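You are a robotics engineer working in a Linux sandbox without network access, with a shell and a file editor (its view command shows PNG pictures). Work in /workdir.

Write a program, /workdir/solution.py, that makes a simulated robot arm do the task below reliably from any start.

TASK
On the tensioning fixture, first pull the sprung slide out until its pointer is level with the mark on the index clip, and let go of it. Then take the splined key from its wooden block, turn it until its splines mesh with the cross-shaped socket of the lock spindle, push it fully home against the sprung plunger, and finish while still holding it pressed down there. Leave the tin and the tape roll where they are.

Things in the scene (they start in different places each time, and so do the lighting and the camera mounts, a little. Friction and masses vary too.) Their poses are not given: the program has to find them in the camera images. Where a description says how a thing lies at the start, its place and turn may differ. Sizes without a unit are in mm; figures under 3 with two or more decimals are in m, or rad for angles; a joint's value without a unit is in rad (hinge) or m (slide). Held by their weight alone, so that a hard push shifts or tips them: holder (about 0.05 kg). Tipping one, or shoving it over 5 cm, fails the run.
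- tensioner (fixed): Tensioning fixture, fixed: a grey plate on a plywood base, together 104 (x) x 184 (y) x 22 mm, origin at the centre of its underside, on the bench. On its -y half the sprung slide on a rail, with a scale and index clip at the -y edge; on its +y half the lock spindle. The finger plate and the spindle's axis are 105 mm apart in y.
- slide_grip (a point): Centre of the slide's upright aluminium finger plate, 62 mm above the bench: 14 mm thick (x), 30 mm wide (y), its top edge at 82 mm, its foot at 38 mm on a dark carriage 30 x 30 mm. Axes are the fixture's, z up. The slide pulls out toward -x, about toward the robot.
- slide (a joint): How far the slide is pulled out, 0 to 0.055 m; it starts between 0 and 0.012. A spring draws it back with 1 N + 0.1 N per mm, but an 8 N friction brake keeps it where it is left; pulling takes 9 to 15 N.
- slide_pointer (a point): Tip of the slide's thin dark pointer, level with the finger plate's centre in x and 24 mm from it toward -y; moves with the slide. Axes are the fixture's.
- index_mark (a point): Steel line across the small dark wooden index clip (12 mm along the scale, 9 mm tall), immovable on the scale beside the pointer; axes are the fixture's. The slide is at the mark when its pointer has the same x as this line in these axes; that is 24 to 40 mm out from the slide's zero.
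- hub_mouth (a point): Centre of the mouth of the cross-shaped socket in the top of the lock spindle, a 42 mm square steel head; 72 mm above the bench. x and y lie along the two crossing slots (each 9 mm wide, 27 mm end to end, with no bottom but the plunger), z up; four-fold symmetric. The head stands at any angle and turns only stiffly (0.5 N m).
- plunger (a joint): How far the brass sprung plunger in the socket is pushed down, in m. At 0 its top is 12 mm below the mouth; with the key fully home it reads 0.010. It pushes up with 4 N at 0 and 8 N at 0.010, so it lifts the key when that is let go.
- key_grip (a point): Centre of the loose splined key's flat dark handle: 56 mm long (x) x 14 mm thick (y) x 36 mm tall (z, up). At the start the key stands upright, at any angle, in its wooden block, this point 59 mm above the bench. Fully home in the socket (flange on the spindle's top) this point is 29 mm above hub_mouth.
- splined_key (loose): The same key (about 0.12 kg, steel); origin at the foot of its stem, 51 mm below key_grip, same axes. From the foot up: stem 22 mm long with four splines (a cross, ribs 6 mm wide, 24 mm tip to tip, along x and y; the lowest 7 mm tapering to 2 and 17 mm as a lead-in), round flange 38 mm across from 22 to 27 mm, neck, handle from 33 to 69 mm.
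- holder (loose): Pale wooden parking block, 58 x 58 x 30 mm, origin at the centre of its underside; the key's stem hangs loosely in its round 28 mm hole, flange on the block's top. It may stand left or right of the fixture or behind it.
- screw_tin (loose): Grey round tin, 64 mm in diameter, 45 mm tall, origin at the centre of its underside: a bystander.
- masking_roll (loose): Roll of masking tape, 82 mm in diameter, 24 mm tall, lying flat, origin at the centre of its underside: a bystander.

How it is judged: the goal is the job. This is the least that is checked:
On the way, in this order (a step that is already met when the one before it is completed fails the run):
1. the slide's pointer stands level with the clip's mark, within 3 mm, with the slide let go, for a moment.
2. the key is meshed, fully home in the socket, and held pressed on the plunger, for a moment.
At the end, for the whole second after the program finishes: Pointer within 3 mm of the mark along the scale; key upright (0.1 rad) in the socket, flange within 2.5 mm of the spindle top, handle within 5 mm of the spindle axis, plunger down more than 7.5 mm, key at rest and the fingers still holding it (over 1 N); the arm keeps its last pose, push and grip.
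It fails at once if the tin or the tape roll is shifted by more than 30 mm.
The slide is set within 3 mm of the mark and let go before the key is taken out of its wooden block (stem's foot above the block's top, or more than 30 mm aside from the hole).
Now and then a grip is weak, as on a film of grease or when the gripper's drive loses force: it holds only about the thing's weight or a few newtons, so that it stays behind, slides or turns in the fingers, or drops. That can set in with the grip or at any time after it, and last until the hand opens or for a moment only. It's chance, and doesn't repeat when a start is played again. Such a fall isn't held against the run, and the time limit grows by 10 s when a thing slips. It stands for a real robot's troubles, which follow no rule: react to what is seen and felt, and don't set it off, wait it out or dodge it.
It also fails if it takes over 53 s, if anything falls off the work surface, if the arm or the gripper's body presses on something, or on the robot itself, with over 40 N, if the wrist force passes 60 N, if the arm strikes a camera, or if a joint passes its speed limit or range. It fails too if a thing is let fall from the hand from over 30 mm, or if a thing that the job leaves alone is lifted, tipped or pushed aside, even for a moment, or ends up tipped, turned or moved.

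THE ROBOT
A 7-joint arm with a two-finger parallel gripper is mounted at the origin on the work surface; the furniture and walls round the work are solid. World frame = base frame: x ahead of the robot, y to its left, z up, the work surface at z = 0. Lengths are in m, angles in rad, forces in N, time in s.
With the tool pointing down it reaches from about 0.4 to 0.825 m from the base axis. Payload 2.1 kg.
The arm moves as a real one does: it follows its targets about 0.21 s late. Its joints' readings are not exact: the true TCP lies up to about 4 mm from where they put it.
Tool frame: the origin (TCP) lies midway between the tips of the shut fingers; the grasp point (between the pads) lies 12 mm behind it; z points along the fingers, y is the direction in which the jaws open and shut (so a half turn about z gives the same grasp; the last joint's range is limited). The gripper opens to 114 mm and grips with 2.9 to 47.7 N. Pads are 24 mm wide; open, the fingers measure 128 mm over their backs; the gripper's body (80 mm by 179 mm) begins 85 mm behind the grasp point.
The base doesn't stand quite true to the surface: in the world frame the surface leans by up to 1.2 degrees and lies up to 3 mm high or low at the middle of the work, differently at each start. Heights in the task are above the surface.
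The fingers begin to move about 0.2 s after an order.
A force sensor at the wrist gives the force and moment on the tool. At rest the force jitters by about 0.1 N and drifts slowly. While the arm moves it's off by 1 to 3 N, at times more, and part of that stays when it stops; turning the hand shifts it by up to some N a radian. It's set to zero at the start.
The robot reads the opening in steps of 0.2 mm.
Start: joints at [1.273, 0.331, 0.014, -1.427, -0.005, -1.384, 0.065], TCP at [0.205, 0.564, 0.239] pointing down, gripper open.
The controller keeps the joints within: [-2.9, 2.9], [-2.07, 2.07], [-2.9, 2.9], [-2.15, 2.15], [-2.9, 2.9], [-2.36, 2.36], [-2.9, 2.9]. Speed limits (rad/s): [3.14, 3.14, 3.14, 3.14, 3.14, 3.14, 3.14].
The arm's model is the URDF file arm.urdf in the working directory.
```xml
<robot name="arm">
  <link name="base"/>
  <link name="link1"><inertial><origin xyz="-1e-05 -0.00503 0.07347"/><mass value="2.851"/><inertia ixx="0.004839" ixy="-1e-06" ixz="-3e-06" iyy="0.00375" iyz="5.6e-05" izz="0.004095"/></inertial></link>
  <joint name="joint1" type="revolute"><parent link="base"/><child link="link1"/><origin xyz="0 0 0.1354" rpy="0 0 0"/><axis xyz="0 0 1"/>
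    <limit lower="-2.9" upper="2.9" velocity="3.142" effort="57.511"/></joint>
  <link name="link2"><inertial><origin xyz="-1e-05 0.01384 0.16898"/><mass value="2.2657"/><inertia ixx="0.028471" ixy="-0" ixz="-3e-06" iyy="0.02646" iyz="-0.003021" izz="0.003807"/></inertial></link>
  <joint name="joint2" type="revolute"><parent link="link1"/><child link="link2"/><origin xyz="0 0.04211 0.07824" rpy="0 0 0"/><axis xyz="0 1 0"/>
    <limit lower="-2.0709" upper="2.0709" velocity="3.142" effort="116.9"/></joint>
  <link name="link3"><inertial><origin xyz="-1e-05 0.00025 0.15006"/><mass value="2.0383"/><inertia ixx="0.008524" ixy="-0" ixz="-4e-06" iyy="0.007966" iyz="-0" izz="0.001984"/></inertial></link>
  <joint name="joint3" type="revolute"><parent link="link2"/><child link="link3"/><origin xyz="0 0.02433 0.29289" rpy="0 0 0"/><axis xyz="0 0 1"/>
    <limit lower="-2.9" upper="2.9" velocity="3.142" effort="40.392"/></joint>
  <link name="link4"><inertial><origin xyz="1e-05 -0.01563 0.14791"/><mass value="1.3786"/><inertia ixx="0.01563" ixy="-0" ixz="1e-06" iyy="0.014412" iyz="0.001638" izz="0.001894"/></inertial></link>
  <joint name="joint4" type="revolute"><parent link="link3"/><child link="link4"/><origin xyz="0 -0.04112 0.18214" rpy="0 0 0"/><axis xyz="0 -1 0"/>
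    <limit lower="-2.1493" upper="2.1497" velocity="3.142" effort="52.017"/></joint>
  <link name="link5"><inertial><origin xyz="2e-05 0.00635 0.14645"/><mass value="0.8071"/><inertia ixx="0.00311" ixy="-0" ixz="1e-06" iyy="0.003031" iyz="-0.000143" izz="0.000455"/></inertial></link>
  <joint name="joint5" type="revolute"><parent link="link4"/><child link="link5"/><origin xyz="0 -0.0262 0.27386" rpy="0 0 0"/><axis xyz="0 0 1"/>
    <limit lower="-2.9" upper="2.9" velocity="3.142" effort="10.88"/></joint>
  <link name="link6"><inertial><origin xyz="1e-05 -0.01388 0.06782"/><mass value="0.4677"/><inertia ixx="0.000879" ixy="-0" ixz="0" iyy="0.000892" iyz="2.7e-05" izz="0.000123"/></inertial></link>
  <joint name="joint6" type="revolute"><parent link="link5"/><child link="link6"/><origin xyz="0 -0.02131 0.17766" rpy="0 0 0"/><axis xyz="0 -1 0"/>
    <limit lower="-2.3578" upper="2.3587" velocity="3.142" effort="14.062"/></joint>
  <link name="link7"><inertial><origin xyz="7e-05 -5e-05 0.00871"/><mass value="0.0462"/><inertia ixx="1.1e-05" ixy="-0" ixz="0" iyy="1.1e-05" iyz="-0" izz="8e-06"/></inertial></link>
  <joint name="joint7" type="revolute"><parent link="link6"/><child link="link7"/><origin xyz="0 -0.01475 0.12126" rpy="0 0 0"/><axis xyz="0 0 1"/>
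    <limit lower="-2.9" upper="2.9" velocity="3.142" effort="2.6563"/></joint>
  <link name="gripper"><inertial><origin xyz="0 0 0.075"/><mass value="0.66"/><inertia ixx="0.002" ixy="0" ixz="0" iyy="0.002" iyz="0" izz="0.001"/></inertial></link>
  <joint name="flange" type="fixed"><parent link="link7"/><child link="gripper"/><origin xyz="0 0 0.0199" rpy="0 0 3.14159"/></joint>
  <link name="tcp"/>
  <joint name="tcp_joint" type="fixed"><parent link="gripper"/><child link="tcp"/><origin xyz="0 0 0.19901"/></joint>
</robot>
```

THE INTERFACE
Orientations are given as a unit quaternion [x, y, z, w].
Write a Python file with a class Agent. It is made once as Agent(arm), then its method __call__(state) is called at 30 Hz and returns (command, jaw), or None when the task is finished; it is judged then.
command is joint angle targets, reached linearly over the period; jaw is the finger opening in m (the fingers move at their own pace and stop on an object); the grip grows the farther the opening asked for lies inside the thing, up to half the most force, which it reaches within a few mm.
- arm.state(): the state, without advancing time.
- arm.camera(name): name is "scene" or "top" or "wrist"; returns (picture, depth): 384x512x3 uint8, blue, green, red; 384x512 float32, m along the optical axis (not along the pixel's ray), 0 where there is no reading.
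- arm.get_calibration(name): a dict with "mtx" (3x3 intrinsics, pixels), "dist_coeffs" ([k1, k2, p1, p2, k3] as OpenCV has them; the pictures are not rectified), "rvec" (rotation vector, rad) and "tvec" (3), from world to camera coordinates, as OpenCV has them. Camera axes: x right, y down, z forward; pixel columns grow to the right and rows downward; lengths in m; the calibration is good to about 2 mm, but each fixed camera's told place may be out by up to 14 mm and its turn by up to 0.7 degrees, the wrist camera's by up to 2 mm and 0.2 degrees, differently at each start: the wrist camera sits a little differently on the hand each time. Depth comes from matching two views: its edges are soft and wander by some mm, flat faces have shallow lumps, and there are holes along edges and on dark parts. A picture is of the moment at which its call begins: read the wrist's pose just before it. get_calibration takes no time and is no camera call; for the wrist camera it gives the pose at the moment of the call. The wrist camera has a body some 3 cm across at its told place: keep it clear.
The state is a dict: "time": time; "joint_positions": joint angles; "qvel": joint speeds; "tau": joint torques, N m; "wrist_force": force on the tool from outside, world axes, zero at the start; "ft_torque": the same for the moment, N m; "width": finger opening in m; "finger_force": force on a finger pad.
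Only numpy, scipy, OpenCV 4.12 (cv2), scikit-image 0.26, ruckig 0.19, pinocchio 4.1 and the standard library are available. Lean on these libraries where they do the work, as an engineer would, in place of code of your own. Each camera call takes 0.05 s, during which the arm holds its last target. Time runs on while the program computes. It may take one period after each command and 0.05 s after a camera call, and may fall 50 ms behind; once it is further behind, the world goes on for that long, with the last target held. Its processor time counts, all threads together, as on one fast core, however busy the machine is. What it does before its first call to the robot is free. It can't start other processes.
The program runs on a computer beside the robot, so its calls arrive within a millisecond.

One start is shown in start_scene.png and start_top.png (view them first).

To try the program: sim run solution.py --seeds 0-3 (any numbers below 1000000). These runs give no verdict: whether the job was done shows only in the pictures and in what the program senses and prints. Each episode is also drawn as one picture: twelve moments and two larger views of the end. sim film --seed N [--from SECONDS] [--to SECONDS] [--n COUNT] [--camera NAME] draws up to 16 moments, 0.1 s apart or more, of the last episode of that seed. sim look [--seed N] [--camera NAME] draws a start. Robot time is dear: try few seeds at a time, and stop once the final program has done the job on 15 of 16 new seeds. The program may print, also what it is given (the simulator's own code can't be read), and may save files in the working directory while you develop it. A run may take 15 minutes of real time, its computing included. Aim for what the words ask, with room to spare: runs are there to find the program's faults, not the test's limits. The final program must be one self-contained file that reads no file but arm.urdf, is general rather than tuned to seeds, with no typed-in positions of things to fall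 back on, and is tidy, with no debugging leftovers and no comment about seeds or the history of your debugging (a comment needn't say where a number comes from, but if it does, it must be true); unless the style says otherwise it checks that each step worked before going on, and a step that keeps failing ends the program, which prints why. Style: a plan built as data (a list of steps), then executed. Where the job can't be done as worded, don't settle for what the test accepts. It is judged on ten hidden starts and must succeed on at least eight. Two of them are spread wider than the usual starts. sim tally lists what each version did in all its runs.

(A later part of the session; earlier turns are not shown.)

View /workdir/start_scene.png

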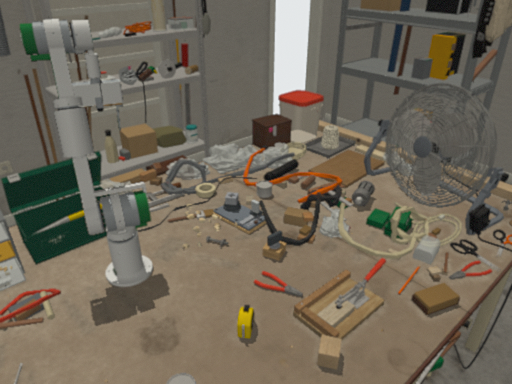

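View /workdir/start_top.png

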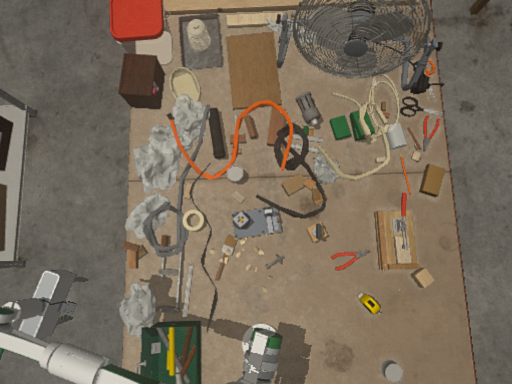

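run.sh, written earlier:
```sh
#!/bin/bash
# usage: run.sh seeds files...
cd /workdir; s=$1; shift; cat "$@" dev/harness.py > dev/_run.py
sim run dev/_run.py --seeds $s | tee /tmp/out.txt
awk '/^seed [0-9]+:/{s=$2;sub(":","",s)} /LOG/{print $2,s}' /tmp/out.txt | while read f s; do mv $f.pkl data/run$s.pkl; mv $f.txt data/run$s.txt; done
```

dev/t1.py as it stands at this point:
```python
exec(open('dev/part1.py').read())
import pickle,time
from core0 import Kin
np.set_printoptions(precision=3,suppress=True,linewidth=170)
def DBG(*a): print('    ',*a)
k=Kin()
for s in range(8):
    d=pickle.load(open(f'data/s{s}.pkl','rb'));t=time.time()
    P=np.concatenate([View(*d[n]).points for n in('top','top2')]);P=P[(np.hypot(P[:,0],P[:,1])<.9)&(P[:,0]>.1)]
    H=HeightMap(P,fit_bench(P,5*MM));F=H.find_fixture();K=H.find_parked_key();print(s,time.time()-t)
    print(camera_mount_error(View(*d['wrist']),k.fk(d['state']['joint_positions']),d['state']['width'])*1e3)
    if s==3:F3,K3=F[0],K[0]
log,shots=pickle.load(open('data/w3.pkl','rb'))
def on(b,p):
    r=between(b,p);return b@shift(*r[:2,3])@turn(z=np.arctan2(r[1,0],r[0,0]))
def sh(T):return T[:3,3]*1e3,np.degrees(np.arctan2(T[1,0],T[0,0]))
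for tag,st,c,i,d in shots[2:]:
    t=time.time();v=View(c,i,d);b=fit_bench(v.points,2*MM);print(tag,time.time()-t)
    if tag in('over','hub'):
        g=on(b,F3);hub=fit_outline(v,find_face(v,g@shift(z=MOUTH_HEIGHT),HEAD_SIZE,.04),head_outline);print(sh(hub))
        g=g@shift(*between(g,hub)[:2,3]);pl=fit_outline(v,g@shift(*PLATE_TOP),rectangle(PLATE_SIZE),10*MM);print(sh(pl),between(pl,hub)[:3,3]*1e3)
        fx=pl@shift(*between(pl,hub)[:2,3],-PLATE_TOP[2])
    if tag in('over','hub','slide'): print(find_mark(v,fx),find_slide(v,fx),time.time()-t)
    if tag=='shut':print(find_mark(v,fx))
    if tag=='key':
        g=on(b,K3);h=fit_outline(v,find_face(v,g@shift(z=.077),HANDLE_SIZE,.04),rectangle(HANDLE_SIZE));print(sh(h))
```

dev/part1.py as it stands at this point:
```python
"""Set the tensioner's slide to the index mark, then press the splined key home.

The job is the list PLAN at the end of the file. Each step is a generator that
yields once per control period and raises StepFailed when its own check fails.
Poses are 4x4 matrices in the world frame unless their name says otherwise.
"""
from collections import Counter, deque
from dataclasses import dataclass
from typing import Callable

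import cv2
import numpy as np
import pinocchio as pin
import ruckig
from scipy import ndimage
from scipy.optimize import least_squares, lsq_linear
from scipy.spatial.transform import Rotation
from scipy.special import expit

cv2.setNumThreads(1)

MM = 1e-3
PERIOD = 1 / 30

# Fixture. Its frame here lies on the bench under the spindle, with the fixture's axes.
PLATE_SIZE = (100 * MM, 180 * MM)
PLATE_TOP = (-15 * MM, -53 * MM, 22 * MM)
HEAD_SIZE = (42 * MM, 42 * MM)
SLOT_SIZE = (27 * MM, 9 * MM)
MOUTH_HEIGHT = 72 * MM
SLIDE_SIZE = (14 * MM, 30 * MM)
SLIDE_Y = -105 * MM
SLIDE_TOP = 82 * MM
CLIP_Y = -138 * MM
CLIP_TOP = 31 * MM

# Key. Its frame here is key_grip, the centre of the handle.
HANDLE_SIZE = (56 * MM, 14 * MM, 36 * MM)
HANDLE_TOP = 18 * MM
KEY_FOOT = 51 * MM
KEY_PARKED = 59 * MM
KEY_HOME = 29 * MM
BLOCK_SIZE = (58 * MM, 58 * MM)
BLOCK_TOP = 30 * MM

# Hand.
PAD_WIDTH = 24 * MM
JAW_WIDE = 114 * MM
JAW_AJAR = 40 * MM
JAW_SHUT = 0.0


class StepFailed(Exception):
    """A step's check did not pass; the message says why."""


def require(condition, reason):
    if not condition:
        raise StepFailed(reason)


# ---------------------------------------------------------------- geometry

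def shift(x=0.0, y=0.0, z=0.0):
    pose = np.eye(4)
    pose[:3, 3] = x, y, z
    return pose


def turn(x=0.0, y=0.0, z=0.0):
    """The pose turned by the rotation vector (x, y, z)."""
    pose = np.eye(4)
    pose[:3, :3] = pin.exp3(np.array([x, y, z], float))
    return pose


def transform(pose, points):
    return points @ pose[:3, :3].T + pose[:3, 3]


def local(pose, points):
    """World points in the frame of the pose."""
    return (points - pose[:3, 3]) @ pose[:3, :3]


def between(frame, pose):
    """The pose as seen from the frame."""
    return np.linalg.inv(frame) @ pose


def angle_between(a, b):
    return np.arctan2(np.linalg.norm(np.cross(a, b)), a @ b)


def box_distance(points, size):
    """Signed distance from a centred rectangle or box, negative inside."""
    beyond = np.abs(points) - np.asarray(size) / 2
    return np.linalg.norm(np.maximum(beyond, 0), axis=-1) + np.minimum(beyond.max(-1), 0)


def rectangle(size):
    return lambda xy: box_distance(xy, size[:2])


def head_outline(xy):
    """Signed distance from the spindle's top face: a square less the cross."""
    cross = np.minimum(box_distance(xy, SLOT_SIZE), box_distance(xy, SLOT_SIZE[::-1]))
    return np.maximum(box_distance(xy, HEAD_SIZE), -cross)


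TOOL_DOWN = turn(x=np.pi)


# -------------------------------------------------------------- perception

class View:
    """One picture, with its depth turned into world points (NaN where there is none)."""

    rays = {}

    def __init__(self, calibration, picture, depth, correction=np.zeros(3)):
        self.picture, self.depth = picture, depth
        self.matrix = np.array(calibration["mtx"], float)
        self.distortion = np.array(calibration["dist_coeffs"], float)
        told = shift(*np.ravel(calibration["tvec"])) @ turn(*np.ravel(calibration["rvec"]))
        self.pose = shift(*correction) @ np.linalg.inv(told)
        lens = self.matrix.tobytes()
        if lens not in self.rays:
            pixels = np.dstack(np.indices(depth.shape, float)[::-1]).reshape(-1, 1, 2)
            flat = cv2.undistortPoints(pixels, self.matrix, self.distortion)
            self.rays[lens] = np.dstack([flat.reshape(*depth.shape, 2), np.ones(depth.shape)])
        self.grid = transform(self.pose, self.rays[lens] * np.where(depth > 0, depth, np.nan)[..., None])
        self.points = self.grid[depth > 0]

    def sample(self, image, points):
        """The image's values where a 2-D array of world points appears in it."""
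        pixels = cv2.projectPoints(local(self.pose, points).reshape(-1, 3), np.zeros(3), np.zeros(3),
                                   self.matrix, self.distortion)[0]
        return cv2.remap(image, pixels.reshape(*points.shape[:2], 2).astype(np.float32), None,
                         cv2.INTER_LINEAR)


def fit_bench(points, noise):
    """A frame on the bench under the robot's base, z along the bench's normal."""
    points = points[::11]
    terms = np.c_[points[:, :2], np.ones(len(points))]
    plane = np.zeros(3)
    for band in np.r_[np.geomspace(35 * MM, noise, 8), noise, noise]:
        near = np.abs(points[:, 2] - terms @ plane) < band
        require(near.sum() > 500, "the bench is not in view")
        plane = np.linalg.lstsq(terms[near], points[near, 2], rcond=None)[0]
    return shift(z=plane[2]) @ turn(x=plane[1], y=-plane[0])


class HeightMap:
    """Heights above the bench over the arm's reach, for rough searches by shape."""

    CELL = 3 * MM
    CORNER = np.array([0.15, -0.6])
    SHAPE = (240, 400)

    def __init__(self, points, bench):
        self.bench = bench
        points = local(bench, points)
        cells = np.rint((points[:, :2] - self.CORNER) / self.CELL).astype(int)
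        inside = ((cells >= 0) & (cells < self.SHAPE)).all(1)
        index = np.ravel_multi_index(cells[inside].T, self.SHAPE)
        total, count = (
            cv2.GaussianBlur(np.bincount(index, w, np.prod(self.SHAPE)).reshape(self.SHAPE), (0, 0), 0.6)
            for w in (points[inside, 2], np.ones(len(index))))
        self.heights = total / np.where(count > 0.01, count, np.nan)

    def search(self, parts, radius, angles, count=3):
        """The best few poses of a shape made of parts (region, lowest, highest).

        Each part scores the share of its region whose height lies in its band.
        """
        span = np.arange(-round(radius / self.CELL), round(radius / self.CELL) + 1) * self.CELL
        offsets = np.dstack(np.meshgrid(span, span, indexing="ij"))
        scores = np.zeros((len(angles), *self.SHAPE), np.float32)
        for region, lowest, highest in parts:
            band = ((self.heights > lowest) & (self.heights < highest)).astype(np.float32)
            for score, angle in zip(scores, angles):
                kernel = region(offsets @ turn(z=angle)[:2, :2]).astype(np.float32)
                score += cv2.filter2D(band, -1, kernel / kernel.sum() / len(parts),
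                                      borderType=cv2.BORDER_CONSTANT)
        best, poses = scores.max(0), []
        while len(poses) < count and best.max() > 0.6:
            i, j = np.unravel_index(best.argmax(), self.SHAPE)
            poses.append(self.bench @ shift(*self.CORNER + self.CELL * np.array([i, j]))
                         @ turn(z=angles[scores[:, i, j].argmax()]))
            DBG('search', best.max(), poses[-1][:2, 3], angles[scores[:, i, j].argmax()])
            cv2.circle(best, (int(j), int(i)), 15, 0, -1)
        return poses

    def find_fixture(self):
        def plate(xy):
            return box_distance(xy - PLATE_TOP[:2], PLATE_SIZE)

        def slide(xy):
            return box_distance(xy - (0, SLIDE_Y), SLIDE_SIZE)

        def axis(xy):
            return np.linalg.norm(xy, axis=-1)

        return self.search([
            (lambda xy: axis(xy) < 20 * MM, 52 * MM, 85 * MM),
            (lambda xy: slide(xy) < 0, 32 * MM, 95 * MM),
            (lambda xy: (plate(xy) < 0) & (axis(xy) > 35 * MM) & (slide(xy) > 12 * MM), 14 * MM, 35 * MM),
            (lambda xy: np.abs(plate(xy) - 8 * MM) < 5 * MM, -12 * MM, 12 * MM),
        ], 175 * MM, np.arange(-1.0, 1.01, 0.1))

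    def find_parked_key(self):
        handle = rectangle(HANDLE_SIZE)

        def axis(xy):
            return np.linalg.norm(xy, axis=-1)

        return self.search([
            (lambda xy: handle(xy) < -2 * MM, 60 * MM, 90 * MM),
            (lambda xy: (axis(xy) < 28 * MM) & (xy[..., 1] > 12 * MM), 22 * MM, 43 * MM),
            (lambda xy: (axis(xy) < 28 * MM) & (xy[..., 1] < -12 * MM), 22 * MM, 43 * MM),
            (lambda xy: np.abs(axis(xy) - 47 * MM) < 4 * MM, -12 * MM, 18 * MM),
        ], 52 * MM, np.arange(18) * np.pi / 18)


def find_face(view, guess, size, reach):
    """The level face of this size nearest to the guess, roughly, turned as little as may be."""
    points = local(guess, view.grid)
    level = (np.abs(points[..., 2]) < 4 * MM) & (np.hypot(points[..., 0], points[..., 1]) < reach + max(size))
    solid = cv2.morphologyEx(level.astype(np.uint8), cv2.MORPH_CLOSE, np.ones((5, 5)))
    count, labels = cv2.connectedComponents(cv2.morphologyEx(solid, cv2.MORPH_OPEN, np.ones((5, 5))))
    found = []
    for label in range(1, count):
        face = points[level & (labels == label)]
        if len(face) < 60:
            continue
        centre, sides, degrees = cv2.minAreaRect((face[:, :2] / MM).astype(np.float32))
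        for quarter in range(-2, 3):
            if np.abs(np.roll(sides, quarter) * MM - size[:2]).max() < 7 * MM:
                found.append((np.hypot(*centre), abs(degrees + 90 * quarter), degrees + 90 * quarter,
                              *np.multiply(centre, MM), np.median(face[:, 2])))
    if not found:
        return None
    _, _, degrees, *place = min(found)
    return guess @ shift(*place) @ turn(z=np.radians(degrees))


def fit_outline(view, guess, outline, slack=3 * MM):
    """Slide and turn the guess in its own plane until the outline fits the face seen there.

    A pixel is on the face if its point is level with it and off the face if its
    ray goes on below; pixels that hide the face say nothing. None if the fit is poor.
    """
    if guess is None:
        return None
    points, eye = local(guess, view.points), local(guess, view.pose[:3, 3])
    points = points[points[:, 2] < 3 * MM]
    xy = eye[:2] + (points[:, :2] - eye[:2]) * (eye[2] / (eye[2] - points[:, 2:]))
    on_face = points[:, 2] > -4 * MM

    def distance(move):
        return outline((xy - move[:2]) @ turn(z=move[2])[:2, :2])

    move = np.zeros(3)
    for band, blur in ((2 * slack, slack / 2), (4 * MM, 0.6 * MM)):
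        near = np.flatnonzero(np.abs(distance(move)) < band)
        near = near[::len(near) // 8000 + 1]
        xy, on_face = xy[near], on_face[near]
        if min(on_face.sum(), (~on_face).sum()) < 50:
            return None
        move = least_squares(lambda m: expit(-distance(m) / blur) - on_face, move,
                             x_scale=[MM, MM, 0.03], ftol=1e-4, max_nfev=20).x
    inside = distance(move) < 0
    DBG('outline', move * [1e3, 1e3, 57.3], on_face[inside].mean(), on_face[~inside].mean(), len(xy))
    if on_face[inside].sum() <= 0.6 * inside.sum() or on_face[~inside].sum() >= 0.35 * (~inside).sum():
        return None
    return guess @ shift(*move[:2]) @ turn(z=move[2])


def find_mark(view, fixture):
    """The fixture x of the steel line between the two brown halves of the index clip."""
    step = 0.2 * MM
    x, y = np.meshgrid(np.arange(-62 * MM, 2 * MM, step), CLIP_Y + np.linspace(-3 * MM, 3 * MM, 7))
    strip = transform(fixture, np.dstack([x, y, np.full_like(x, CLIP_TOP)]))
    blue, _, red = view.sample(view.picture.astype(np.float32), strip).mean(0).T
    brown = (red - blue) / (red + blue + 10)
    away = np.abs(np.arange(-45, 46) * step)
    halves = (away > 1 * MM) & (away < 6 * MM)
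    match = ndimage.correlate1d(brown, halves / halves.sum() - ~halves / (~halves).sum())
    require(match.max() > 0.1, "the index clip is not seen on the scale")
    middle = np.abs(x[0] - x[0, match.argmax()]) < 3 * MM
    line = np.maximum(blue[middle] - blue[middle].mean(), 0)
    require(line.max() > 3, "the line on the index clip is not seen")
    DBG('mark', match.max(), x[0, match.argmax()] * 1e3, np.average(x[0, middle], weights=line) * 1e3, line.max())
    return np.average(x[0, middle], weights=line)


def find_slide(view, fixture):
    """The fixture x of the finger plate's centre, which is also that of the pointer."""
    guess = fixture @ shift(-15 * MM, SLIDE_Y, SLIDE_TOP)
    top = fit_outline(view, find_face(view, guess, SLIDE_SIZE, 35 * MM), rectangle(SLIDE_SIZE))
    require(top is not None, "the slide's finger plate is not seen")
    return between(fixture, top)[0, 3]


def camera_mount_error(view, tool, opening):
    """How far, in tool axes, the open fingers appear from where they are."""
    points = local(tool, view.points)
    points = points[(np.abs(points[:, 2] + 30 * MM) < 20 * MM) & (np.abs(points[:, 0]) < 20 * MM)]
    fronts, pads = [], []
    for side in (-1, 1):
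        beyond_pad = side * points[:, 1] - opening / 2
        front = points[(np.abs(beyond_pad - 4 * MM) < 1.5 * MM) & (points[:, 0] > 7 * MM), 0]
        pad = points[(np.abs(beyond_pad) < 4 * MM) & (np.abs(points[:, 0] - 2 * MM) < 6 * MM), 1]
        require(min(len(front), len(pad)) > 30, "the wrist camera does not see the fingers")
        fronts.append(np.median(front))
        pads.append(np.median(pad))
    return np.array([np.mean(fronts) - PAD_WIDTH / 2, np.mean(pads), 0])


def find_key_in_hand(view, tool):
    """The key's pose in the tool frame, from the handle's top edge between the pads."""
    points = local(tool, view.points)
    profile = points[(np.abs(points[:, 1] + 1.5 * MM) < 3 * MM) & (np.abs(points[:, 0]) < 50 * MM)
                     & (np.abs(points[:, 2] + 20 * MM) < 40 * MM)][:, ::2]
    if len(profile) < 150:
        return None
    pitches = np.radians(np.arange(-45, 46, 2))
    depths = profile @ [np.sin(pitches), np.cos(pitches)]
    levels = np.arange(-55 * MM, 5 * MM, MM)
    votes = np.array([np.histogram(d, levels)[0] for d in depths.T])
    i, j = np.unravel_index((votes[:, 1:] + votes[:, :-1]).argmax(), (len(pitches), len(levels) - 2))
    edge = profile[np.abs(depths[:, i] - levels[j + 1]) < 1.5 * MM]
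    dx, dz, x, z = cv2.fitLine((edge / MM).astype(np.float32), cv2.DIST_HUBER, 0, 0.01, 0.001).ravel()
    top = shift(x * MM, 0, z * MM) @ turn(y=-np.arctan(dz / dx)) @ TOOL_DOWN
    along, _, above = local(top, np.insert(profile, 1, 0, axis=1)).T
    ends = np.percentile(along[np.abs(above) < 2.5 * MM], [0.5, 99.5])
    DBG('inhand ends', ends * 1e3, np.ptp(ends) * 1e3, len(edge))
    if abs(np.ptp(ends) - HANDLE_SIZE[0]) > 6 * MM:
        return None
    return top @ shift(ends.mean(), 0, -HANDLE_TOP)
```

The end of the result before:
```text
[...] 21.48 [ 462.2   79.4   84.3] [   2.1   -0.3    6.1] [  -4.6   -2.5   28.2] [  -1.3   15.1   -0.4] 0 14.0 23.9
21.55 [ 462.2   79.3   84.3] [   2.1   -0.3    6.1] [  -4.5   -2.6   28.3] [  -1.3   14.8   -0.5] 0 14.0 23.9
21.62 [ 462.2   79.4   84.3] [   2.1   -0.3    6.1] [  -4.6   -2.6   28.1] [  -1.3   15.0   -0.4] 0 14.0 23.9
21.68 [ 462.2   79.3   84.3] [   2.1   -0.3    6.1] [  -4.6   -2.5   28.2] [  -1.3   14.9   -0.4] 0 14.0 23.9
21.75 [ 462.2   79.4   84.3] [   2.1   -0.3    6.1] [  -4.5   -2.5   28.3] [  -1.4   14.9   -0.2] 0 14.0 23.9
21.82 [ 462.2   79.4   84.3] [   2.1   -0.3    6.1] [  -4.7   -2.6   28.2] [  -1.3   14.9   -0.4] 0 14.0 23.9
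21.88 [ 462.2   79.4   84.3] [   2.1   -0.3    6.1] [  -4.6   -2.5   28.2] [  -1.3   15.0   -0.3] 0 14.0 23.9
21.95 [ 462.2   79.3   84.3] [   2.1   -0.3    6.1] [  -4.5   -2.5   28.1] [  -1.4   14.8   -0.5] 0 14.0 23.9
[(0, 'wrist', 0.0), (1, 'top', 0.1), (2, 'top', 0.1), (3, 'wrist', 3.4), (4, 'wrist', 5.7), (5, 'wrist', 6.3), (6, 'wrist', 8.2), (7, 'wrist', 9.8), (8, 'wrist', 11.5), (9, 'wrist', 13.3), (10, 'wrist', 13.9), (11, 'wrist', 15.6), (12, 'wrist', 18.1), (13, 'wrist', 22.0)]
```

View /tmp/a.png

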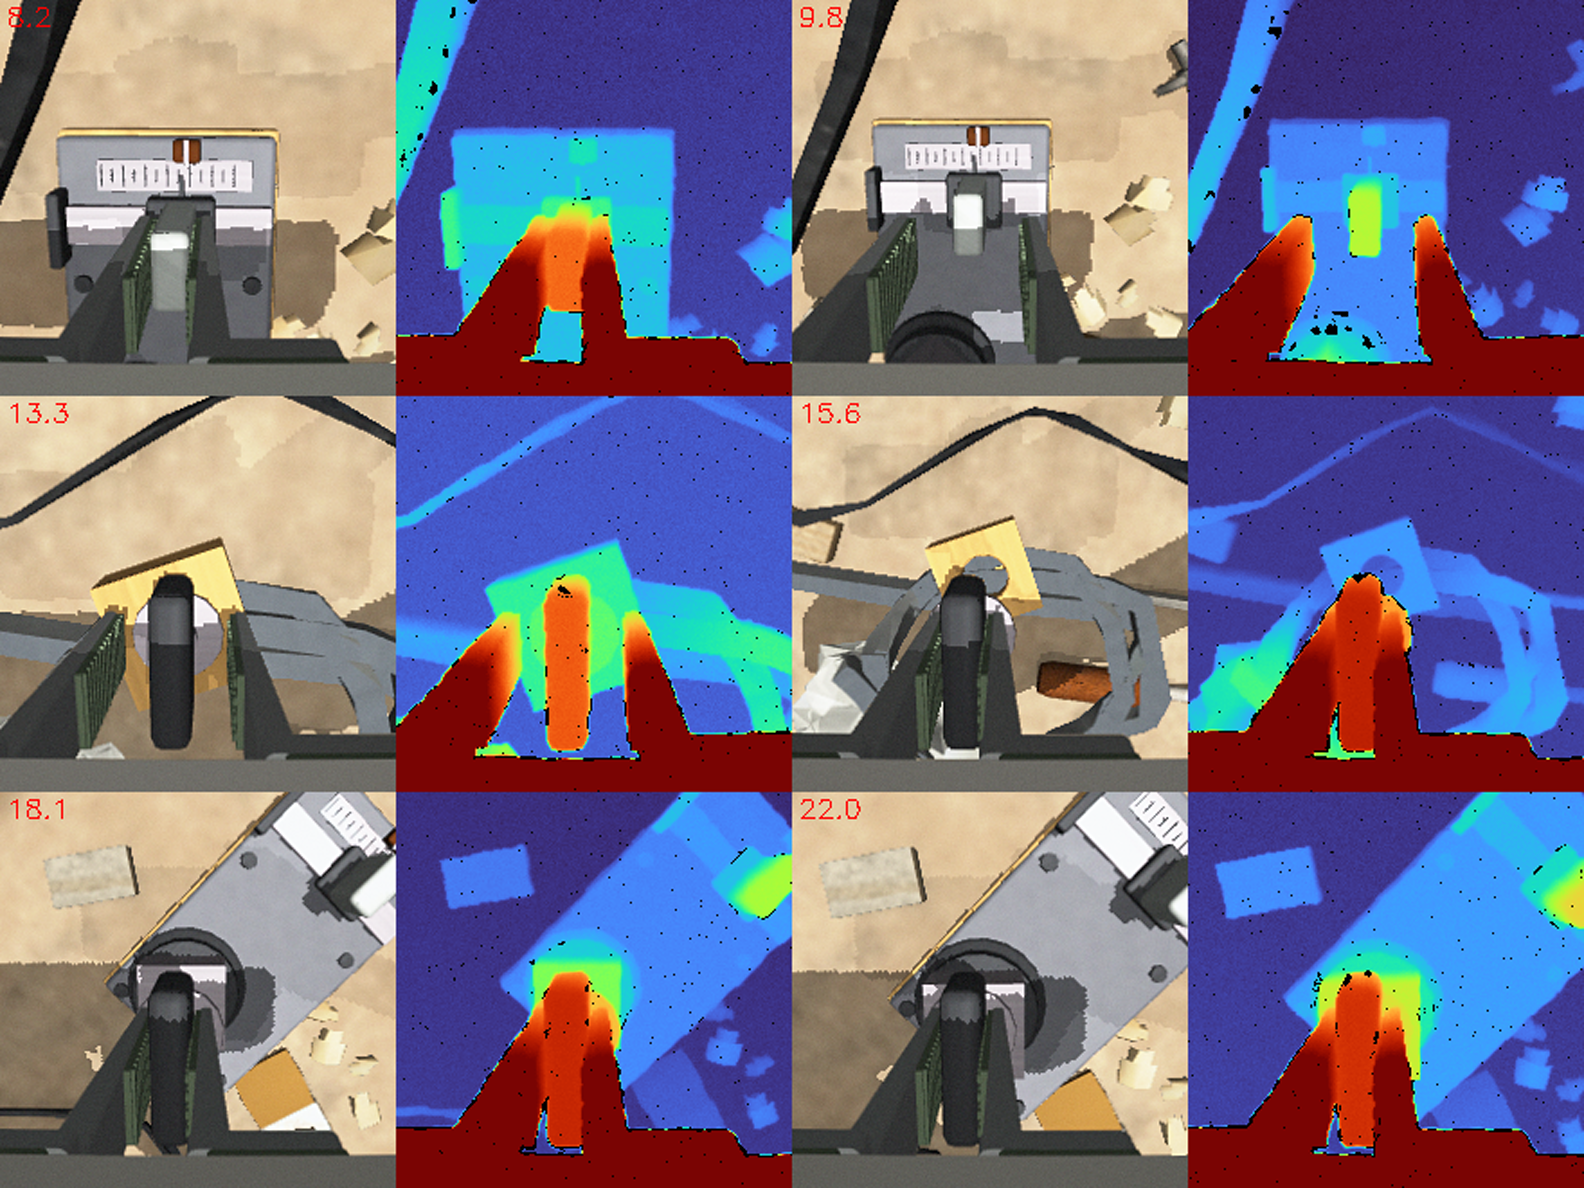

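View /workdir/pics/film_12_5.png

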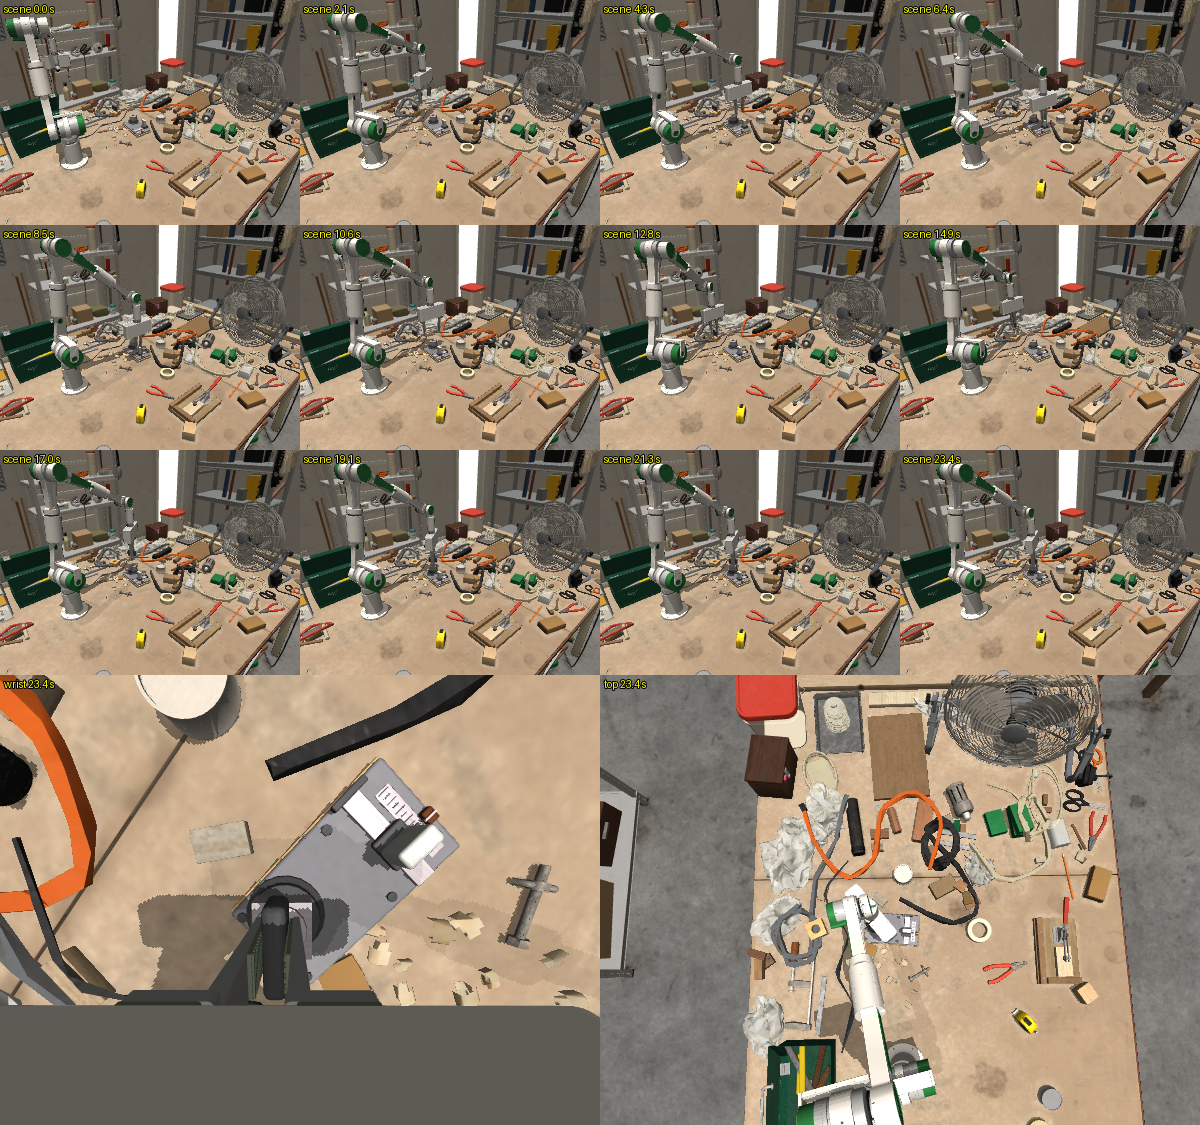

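```bash
cd /workdir; python3 - <<'E'
s=open('dev/part1.py').read()
a=s.index("    if abs(np.ptp(ends) - HANDLE_SIZE[0])")
s=s[:a]+'''    if not 0.6 * HANDLE_SIZE[0] < np.ptp(ends) < 1.1 * HANDLE_SIZE[0]:
        return None
    # The gripper's body can hide the far end; the near end alone then gives the middle.
    middle = ends.mean() if np.ptp(ends) > 0.92 * HANDLE_SIZE[0] else ends[1] - HANDLE_SIZE[0] / 2 + 1.5 * MM
    return top @ shift(middle, 0, -HANDLE_TOP)
'''
s=s.replace('''def box_distance(''','''def flat_on(bench, pose):
    """The frame on the bench under the pose, with the same heading."""
    seen = between(bench, pose)
    return bench @ shift(*seen[:2, 3]) @ turn(z=np.arctan2(seen[1, 0], seen[0, 0]))


def apart(a, b):
    """The distance and the angle between two poses."""
    seen = between(a, b)
    return np.linalg.norm(seen[:3, 3]), np.linalg.norm(pin.log3(seen[:3, :3]))


def box_distance(''')
open('dev/part1.py','w').write(s)
E
cat > dev/part3.py <<'E'


# ------------------------------------------------------------------- steps

ARM_LAG = 0.2
ACROSS_SLIDE = turn(z=-np.pi / 2) @ TOOL_DOWN  # jaws along the rail, camera over the scale
SLIDE_GRIP_HEIGHT = 56 * MM
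CLEAR_HEIGHT = 110 * MM
POINTER_TOLERANCE = 1.3 * MM
KEY_GRASP = shift(z=-14 * MM) @ TOOL_DOWN
KEY_ON_PLUNGER = KEY_HOME + 10 * MM
PRESS_FORCE = 14.0


class Job:
    """What is known of the scene, and the steps that act on it."""

    def __init__(self, robot):
        self.robot = robot
        self.fixture_guesses = self.key_guesses = None
        self.bench = self.fixture = self.mouth = self.key = self.key_in_hand = None
        self.slide_x = self.mark_x = self.free_force = None

    def slide_pose(self, x, height):
        return self.fixture @ shift(x, SLIDE_Y, height) @ ACROSS_SLIDE

    def carrying(self, key):
        """The tool pose that puts the held key at this pose."""
        return key @ np.linalg.inv(self.key_in_hand)

    def rise(self, height=CLEAR_HEIGHT):
        target = self.robot.target
        yield from self.robot.move_line(shift(z=max(height - between(self.bench, target)[2, 3], 0)) @ target)

    def survey(self):
        robot = self.robot
        yield
        robot.mount_error += camera_mount_error(robot.look(), robot.tool, robot.state["width"])
        points = np.concatenate([robot.look("top").points for _ in range(2)])
        points = points[(points[:, 0] > 0.1) & (np.hypot(points[:, 0], points[:, 1]) < 0.9)]
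        self.bench = fit_bench(points, 5 * MM)
        heights = HeightMap(points, self.bench)
        self.fixture_guesses = deque(heights.find_fixture())
        self.key_guesses = deque(pose @ shift(z=KEY_PARKED) for pose in heights.find_parked_key())
        require(self.fixture_guesses, "the top camera does not see the fixture")
        require(self.key_guesses, "the top camera does not see the key")

    def measure_fixture(self):
        robot, guess = self.robot, self.fixture_guesses[0]
        yield from robot.move_joints(robot.joints_for(guess @ shift(z=140 * MM) @ ACROSS_SLIDE))
        yield from robot.settle()
        view = robot.look()
        self.bench = fit_bench(view.points, 2 * MM)
        guess = flat_on(self.bench, guess)
        head = find_face(view, guess @ shift(z=MOUTH_HEIGHT), HEAD_SIZE, 45 * MM)
        self.mouth = fit_outline(view, head, head_outline)
        require(self.mouth is not None, "the lock spindle is not seen")
        plate = guess @ shift(*between(guess, self.mouth)[:2, 3]) @ shift(*PLATE_TOP)
        plate = fit_outline(view, plate, rectangle(PLATE_SIZE), slack=10 * MM)
        require(plate is not None, "the fixture's plate is not seen")
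        self.fixture = plate @ shift(*between(plate, self.mouth)[:2, 3], -PLATE_TOP[2])
        self.slide_x = find_slide(view, self.fixture)

    def grip_slide(self):
        robot = self.robot
        robot.jaw = JAW_AJAR
        yield from robot.move_line(self.slide_pose(self.slide_x, CLEAR_HEIGHT))
        yield from robot.move_line(self.slide_pose(self.slide_x, SLIDE_GRIP_HEIGHT), 0.1)
        yield from robot.wait(0.1)
        yield from robot.close()
        require(robot.holds(SLIDE_SIZE[0]), "the finger plate is not between the fingers")

    def pull_slide(self):
        """Servo on the measured position, since the arm yields some 8 mm under the pull."""
        robot = self.robot
        self.mark_x = find_mark(robot.look(), self.fixture)
        ordered = followed = between(self.fixture, robot.target)[0, 3]
        direction, resting_force = np.sign(self.mark_x - self.slide_x), robot.force
        for _ in range(round(5 / PERIOD)):
            to_go = direction * (self.mark_x - between(self.fixture, robot.tool)[0, 3])
            if to_go < 0.3 * MM:
                return
            require(robot.holds(SLIDE_SIZE[0]), "the grip on the slide gave way")
            require(np.linalg.norm(robot.force - resting_force) < 30, "the slide is stuck")
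            under_way = direction * (ordered - followed)
            ordered += direction * np.clip(10 * (to_go - under_way), 0, 0.035) * PERIOD
            followed += (ordered - followed) * PERIOD / ARM_LAG
            robot.aim(self.slide_pose(ordered, SLIDE_GRIP_HEIGHT))
            yield
        raise StepFailed("the slide did not reach the mark")

    def release_slide(self):
        robot = self.robot
        x = between(self.fixture, robot.tool)[0, 3]
        yield from robot.move_line(self.slide_pose(x, SLIDE_GRIP_HEIGHT))
        yield from robot.open()
        yield from robot.move_line(self.slide_pose(x, CLEAR_HEIGHT))
        yield from robot.settle()
        view = robot.look()
        self.slide_x, self.mark_x = find_slide(view, self.fixture), find_mark(view, self.fixture)

    def check_slide(self):
        yield
        error = self.slide_x - self.mark_x
        require(abs(error) < POINTER_TOLERANCE, f"the pointer is {error / MM:+.1f} mm from the mark")
        print(f"slide set: pointer {error / MM:+.1f} mm from the mark")

    def find_key(self):
        robot, guess = self.robot, self.key_guesses[0]
        headings = [flat_on(self.bench, guess) @ turn(z=angle) for angle in (0, np.pi)]
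        lookouts = [heading @ shift(-15 * MM, 0, CLEAR_HEIGHT + 10 * MM) @ TOOL_DOWN for heading in headings]
        choice = robot.handiest(lookouts)
        robot.jaw = JAW_WIDE
        yield from robot.move_joints(robot.joints_for(lookouts[choice]))
        yield from robot.settle()
        view = robot.look()
        top = find_face(view, headings[choice] @ shift(z=KEY_PARKED + HANDLE_TOP), HANDLE_SIZE, 45 * MM)
        top = fit_outline(view, top, rectangle(HANDLE_SIZE))
        require(top is not None, "the key is not standing in its block")
        self.key = self.key_guesses[0] = top @ shift(z=-HANDLE_TOP)

    def grip_key(self):
        robot = self.robot
        robot.jaw = JAW_AJAR
        yield from robot.move_line(self.key @ shift(z=50 * MM) @ KEY_GRASP)
        yield from robot.move_line(self.key @ KEY_GRASP, 0.1)
        yield from robot.wait(0.2)
        yield from robot.close()
        self.key_in_hand = np.linalg.inv(KEY_GRASP)
        self.watch_key(robot.look())

    def watch_key(self, view):
        """Update where the key sits in the hand; True if it has moved there."""
        seen = find_key_in_hand(view, self.robot.tool)
        require(self.robot.holds(HANDLE_SIZE[1]) and seen is not None, "the key is not in the hand")
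        distance, angle = apart(self.key_in_hand, seen)
        DBG('watch', seen[:3, 3] * 1e3, distance * 1e3, np.degrees(angle), self.robot.state['finger_force'])
        self.key_in_hand = seen
        return distance > 2 * MM or angle > 0.05

    def lift_key(self):
        robot = self.robot
        yield from robot.move_line(self.key @ shift(z=16 * MM) @ KEY_GRASP, 0.04)
        yield from robot.wait(0.1)
        require(not self.watch_key(robot.look()), "the key slides in the fingers")
        yield from robot.move_line(self.key @ shift(z=95 * MM) @ KEY_GRASP, 0.15)
        require(not self.watch_key(robot.look()), "the key slides in the fingers")

    def put_key_back(self):
        robot = self.robot
        if robot.holds(HANDLE_SIZE[1]):
            yield from robot.move_line(self.carrying(self.key @ shift(z=2 * MM)), 0.08)
            yield from robot.settle()
        yield from robot.open()
        yield from self.rise()

    def carry_key(self):
        robot = self.robot
        mouths = [self.mouth @ turn(z=quarter * np.pi / 2) for quarter in range(4)]
        goals = [self.carrying(mouth @ shift(z=KEY_FOOT + 30 * MM)) for mouth in mouths]
        choice = robot.handiest(goals)
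        self.mouth = mouths[choice]
        yield from robot.move_joints(robot.joints_for(goals[choice]), 0.6)
        self.watch_key(robot.look())
        yield from robot.move_line(self.carrying(self.mouth @ shift(z=KEY_FOOT + 7 * MM)), 0.1)
        yield from robot.settle()
        view = robot.look()
        self.watch_key(view)
        seen = fit_outline(view, self.mouth, head_outline)
        if seen is not None:
            self.mouth = self.mouth @ shift(*between(self.mouth, seen)[:2, 3] / 2)
        self.free_force = robot.force

    def push(self):
        return (self.robot.force - self.free_force) @ self.mouth[:3, 2]

    def key_over_mouth(self):
        return between(self.mouth, self.robot.tool @ self.key_in_hand)

    def mesh_key(self):
        robot = self.robot
        yield from robot.move_line(self.carrying(self.mouth @ shift(z=KEY_FOOT + 3 * MM)), 0.04)
        yield from robot.move_line(self.carrying(self.mouth @ shift(z=KEY_ON_PLUNGER)), 0.025, lambda: self.push() > 6)
        yield from robot.wait(0.3)
        self.watch_key(robot.look())
        DBG('mesh', self.key_over_mouth()[:3, 3] * 1e3, self.push())
        require(self.key_over_mouth()[2, 3] < KEY_ON_PLUNGER + 3 * MM, "the splines did not enter the socket")

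    def press_key(self):
        robot = self.robot
        height = KEY_ON_PLUNGER
        for _ in range(round(1.6 / PERIOD)):
            height -= np.clip(2 * MM * (PRESS_FORCE - self.push()), -0.02, 0.02) * PERIOD * (1 if height > KEY_HOME - 1.5 * MM else 0.2)
            robot.aim(self.carrying(self.mouth @ shift(z=height)))
            yield
        slid = self.watch_key(robot.look())
        key = self.key_over_mouth()
        print('END', slid, key[:3, 3] * 1e3, np.degrees(angle_between(key[:3, 2], np.array([0, 0, 1]))), self.push(), robot.state['finger_force'])


# -------------------------------------------------------------------- plan

@dataclass(frozen=True)
class Step:
    action: Callable
    recovery: tuple = ()
    tries: int = 3


PLAN = [Step(Job.survey), Step(Job.measure_fixture), Step(Job.grip_slide), Step(Job.pull_slide, (Job.release_slide, Job.grip_slide)),
        Step(Job.release_slide), Step(Job.check_slide, (Job.grip_slide, Job.pull_slide, Job.release_slide)), Step(Job.find_key), Step(Job.grip_key),
        Step(Job.lift_key, (Job.put_key_back, Job.find_key, Job.grip_key)), Step(Job.carry_key, tries=1), Step(Job.mesh_key, tries=1), Step(Job.press_key, tries=1)]


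class Agent:
    def __init__(self, arm):
        self.robot = Robot(arm)
        self.run = self.execute(PLAN, Job(self.robot))

    def execute(self, plan, job):
        todo, failures = deque(plan), Counter()
        while todo:
            step = todo.popleft()
            DBG('STEP', step.action.__name__)
            try:
                yield from step.action(job)
            except StepFailed as reason:
                print(step.action.__name__, reason)
                failures[step] += 1
                if failures[step] >= step.tries:
                    return
                todo.extendleft([step, *map(Step, step.recovery[::-1])])

    def __call__(self, state):
        self.robot.sense(state)
        for _ in self.run:
            return self.robot.command, self.robot.jaw
        return None
E
dev/run.sh 10-17 dev/part[123].py
```

```text
seed 10: ran (22.58 s, 0.78 s of it while the program computed)
  peaks (forces smoothed over 0.04 s; joint_speed as a share of its limit): {'wrist_N': 13.33, 'joint_speed': 0.62}
  printed:
    slide set: pointer -0.7 mm from the mark
    END False [ 1.08 -0.82 29.11] 0.1476584518751998 14.536642043202143 23.848814964294434
    LOG data/r498416
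seed 11: ran (21.52 s, 0.79 s of it while the program computed)
  peaks (forces smoothed over 0.04 s; joint_speed as a share of its limit): {'wrist_N': 15.26, 'joint_speed': 0.61}
  printed:
    slide set: pointer +0.5 mm from the mark
    END False [-0.14  0.95 29.5 ] 0.15771368870041916 15.019848523859363 23.846901655197144
    LOG data/r927336
seed 12: ran (22.7 s, 0.77 s of it while the program computed)
  peaks (forces smoothed over 0.04 s; joint_speed as a share of its limit): {'wrist_N': 14.35, 'joint_speed': 0.63}
  printed:
    slide set: pointer -0.5 mm from the mark
    END False [ 0.9   0.19 29.03] 0.0722597774104255 13.742085078694775 23.84419083595276
    LOG data/r783202
seed 13: ran (21.8 s, 0.77 s of it while the program computed)
  peaks (forces smoothed over 0.04 s; joint_speed as a share of its limit): {'wrist_N': 14.59, 'joint_speed': 0.64}
  printed:
    slide set: pointer -0.6 mm from the mark
    END False [-0.18  0.38 28.79] 0.040053204504427675 14.877114260809263 23.808065056800842
    LOG data/r603173
seed 14: ran (22.73 s, 0.77 s of it while the program computed)
  peaks (forces smoothed over 0.04 s; joint_speed as a share of its limit): {'wrist_N': 13.96, 'joint_speed': 0.46}
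  printed:
    slide set: pointer -0.5 mm from the mark
    END False [ 0.16  0.95 28.91] 0.10721211210985164 15.258810057046208 23.8564333319664
    LOG data/r471469
seed 15: ran (23.09 s, 0.79 s of it while the program computed)
  peaks (forces smoothed over 0.04 s; joint_speed as a share of its limit): {'wrist_N': 14.91, 'joint_speed': 0.65}
  printed:
    slide set: pointer -0.2 mm from the mark
    END False [ 1.2  -0.67 29.79] 0.10381521201947745 15.81448579914817 23.85009616613388
    LOG data/r085974
seed 16: ran (22.54 s, 0.74 s of it while the program computed)
  peaks (forces smoothed over 0.04 s; joint_speed as a share of its limit): {'wrist_N': 14.46, 'joint_speed': 0.54}
  printed:
    slide set: pointer -0.5 mm from the mark
    END False [ 0.19  0.6  29.12] 0.04485406021327166 15.31998412612857 23.849118053913116
    LOG data/r893507
seed 17: ran (21.99 s, 0.79 s of it while the program computed)
  peaks (forces smoothed over 0.04 s; joint_speed as a share of its limit): {'wrist_N': 13.78, 'joint_speed': 0.49}
  printed:
    slide set: pointer -0.4 mm from the mark
    END False [ 0.82  0.56 28.86] 0.10246008324515346 14.781890014949768 23.847078680992126
    LOG data/r258637
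seed 10 drawn, picture: /workdir/pics/film_20_10.png
seed 11 drawn, picture: /workdir/pics/film_20_11.png
seed 12 drawn, picture: /workdir/pics/film_20_12.png
seed 13 drawn, picture: /workdir/pics/film_20_13.png
seed 14 drawn, picture: /workdir/pics/film_20_14.png
seed 15 drawn, picture: /workdir/pics/film_20_15.png
seed 16 drawn, picture: /workdir/pics/film_20_16.png
seed 17 drawn, picture: /workdir/pics/film_20_17.png
8 run
```

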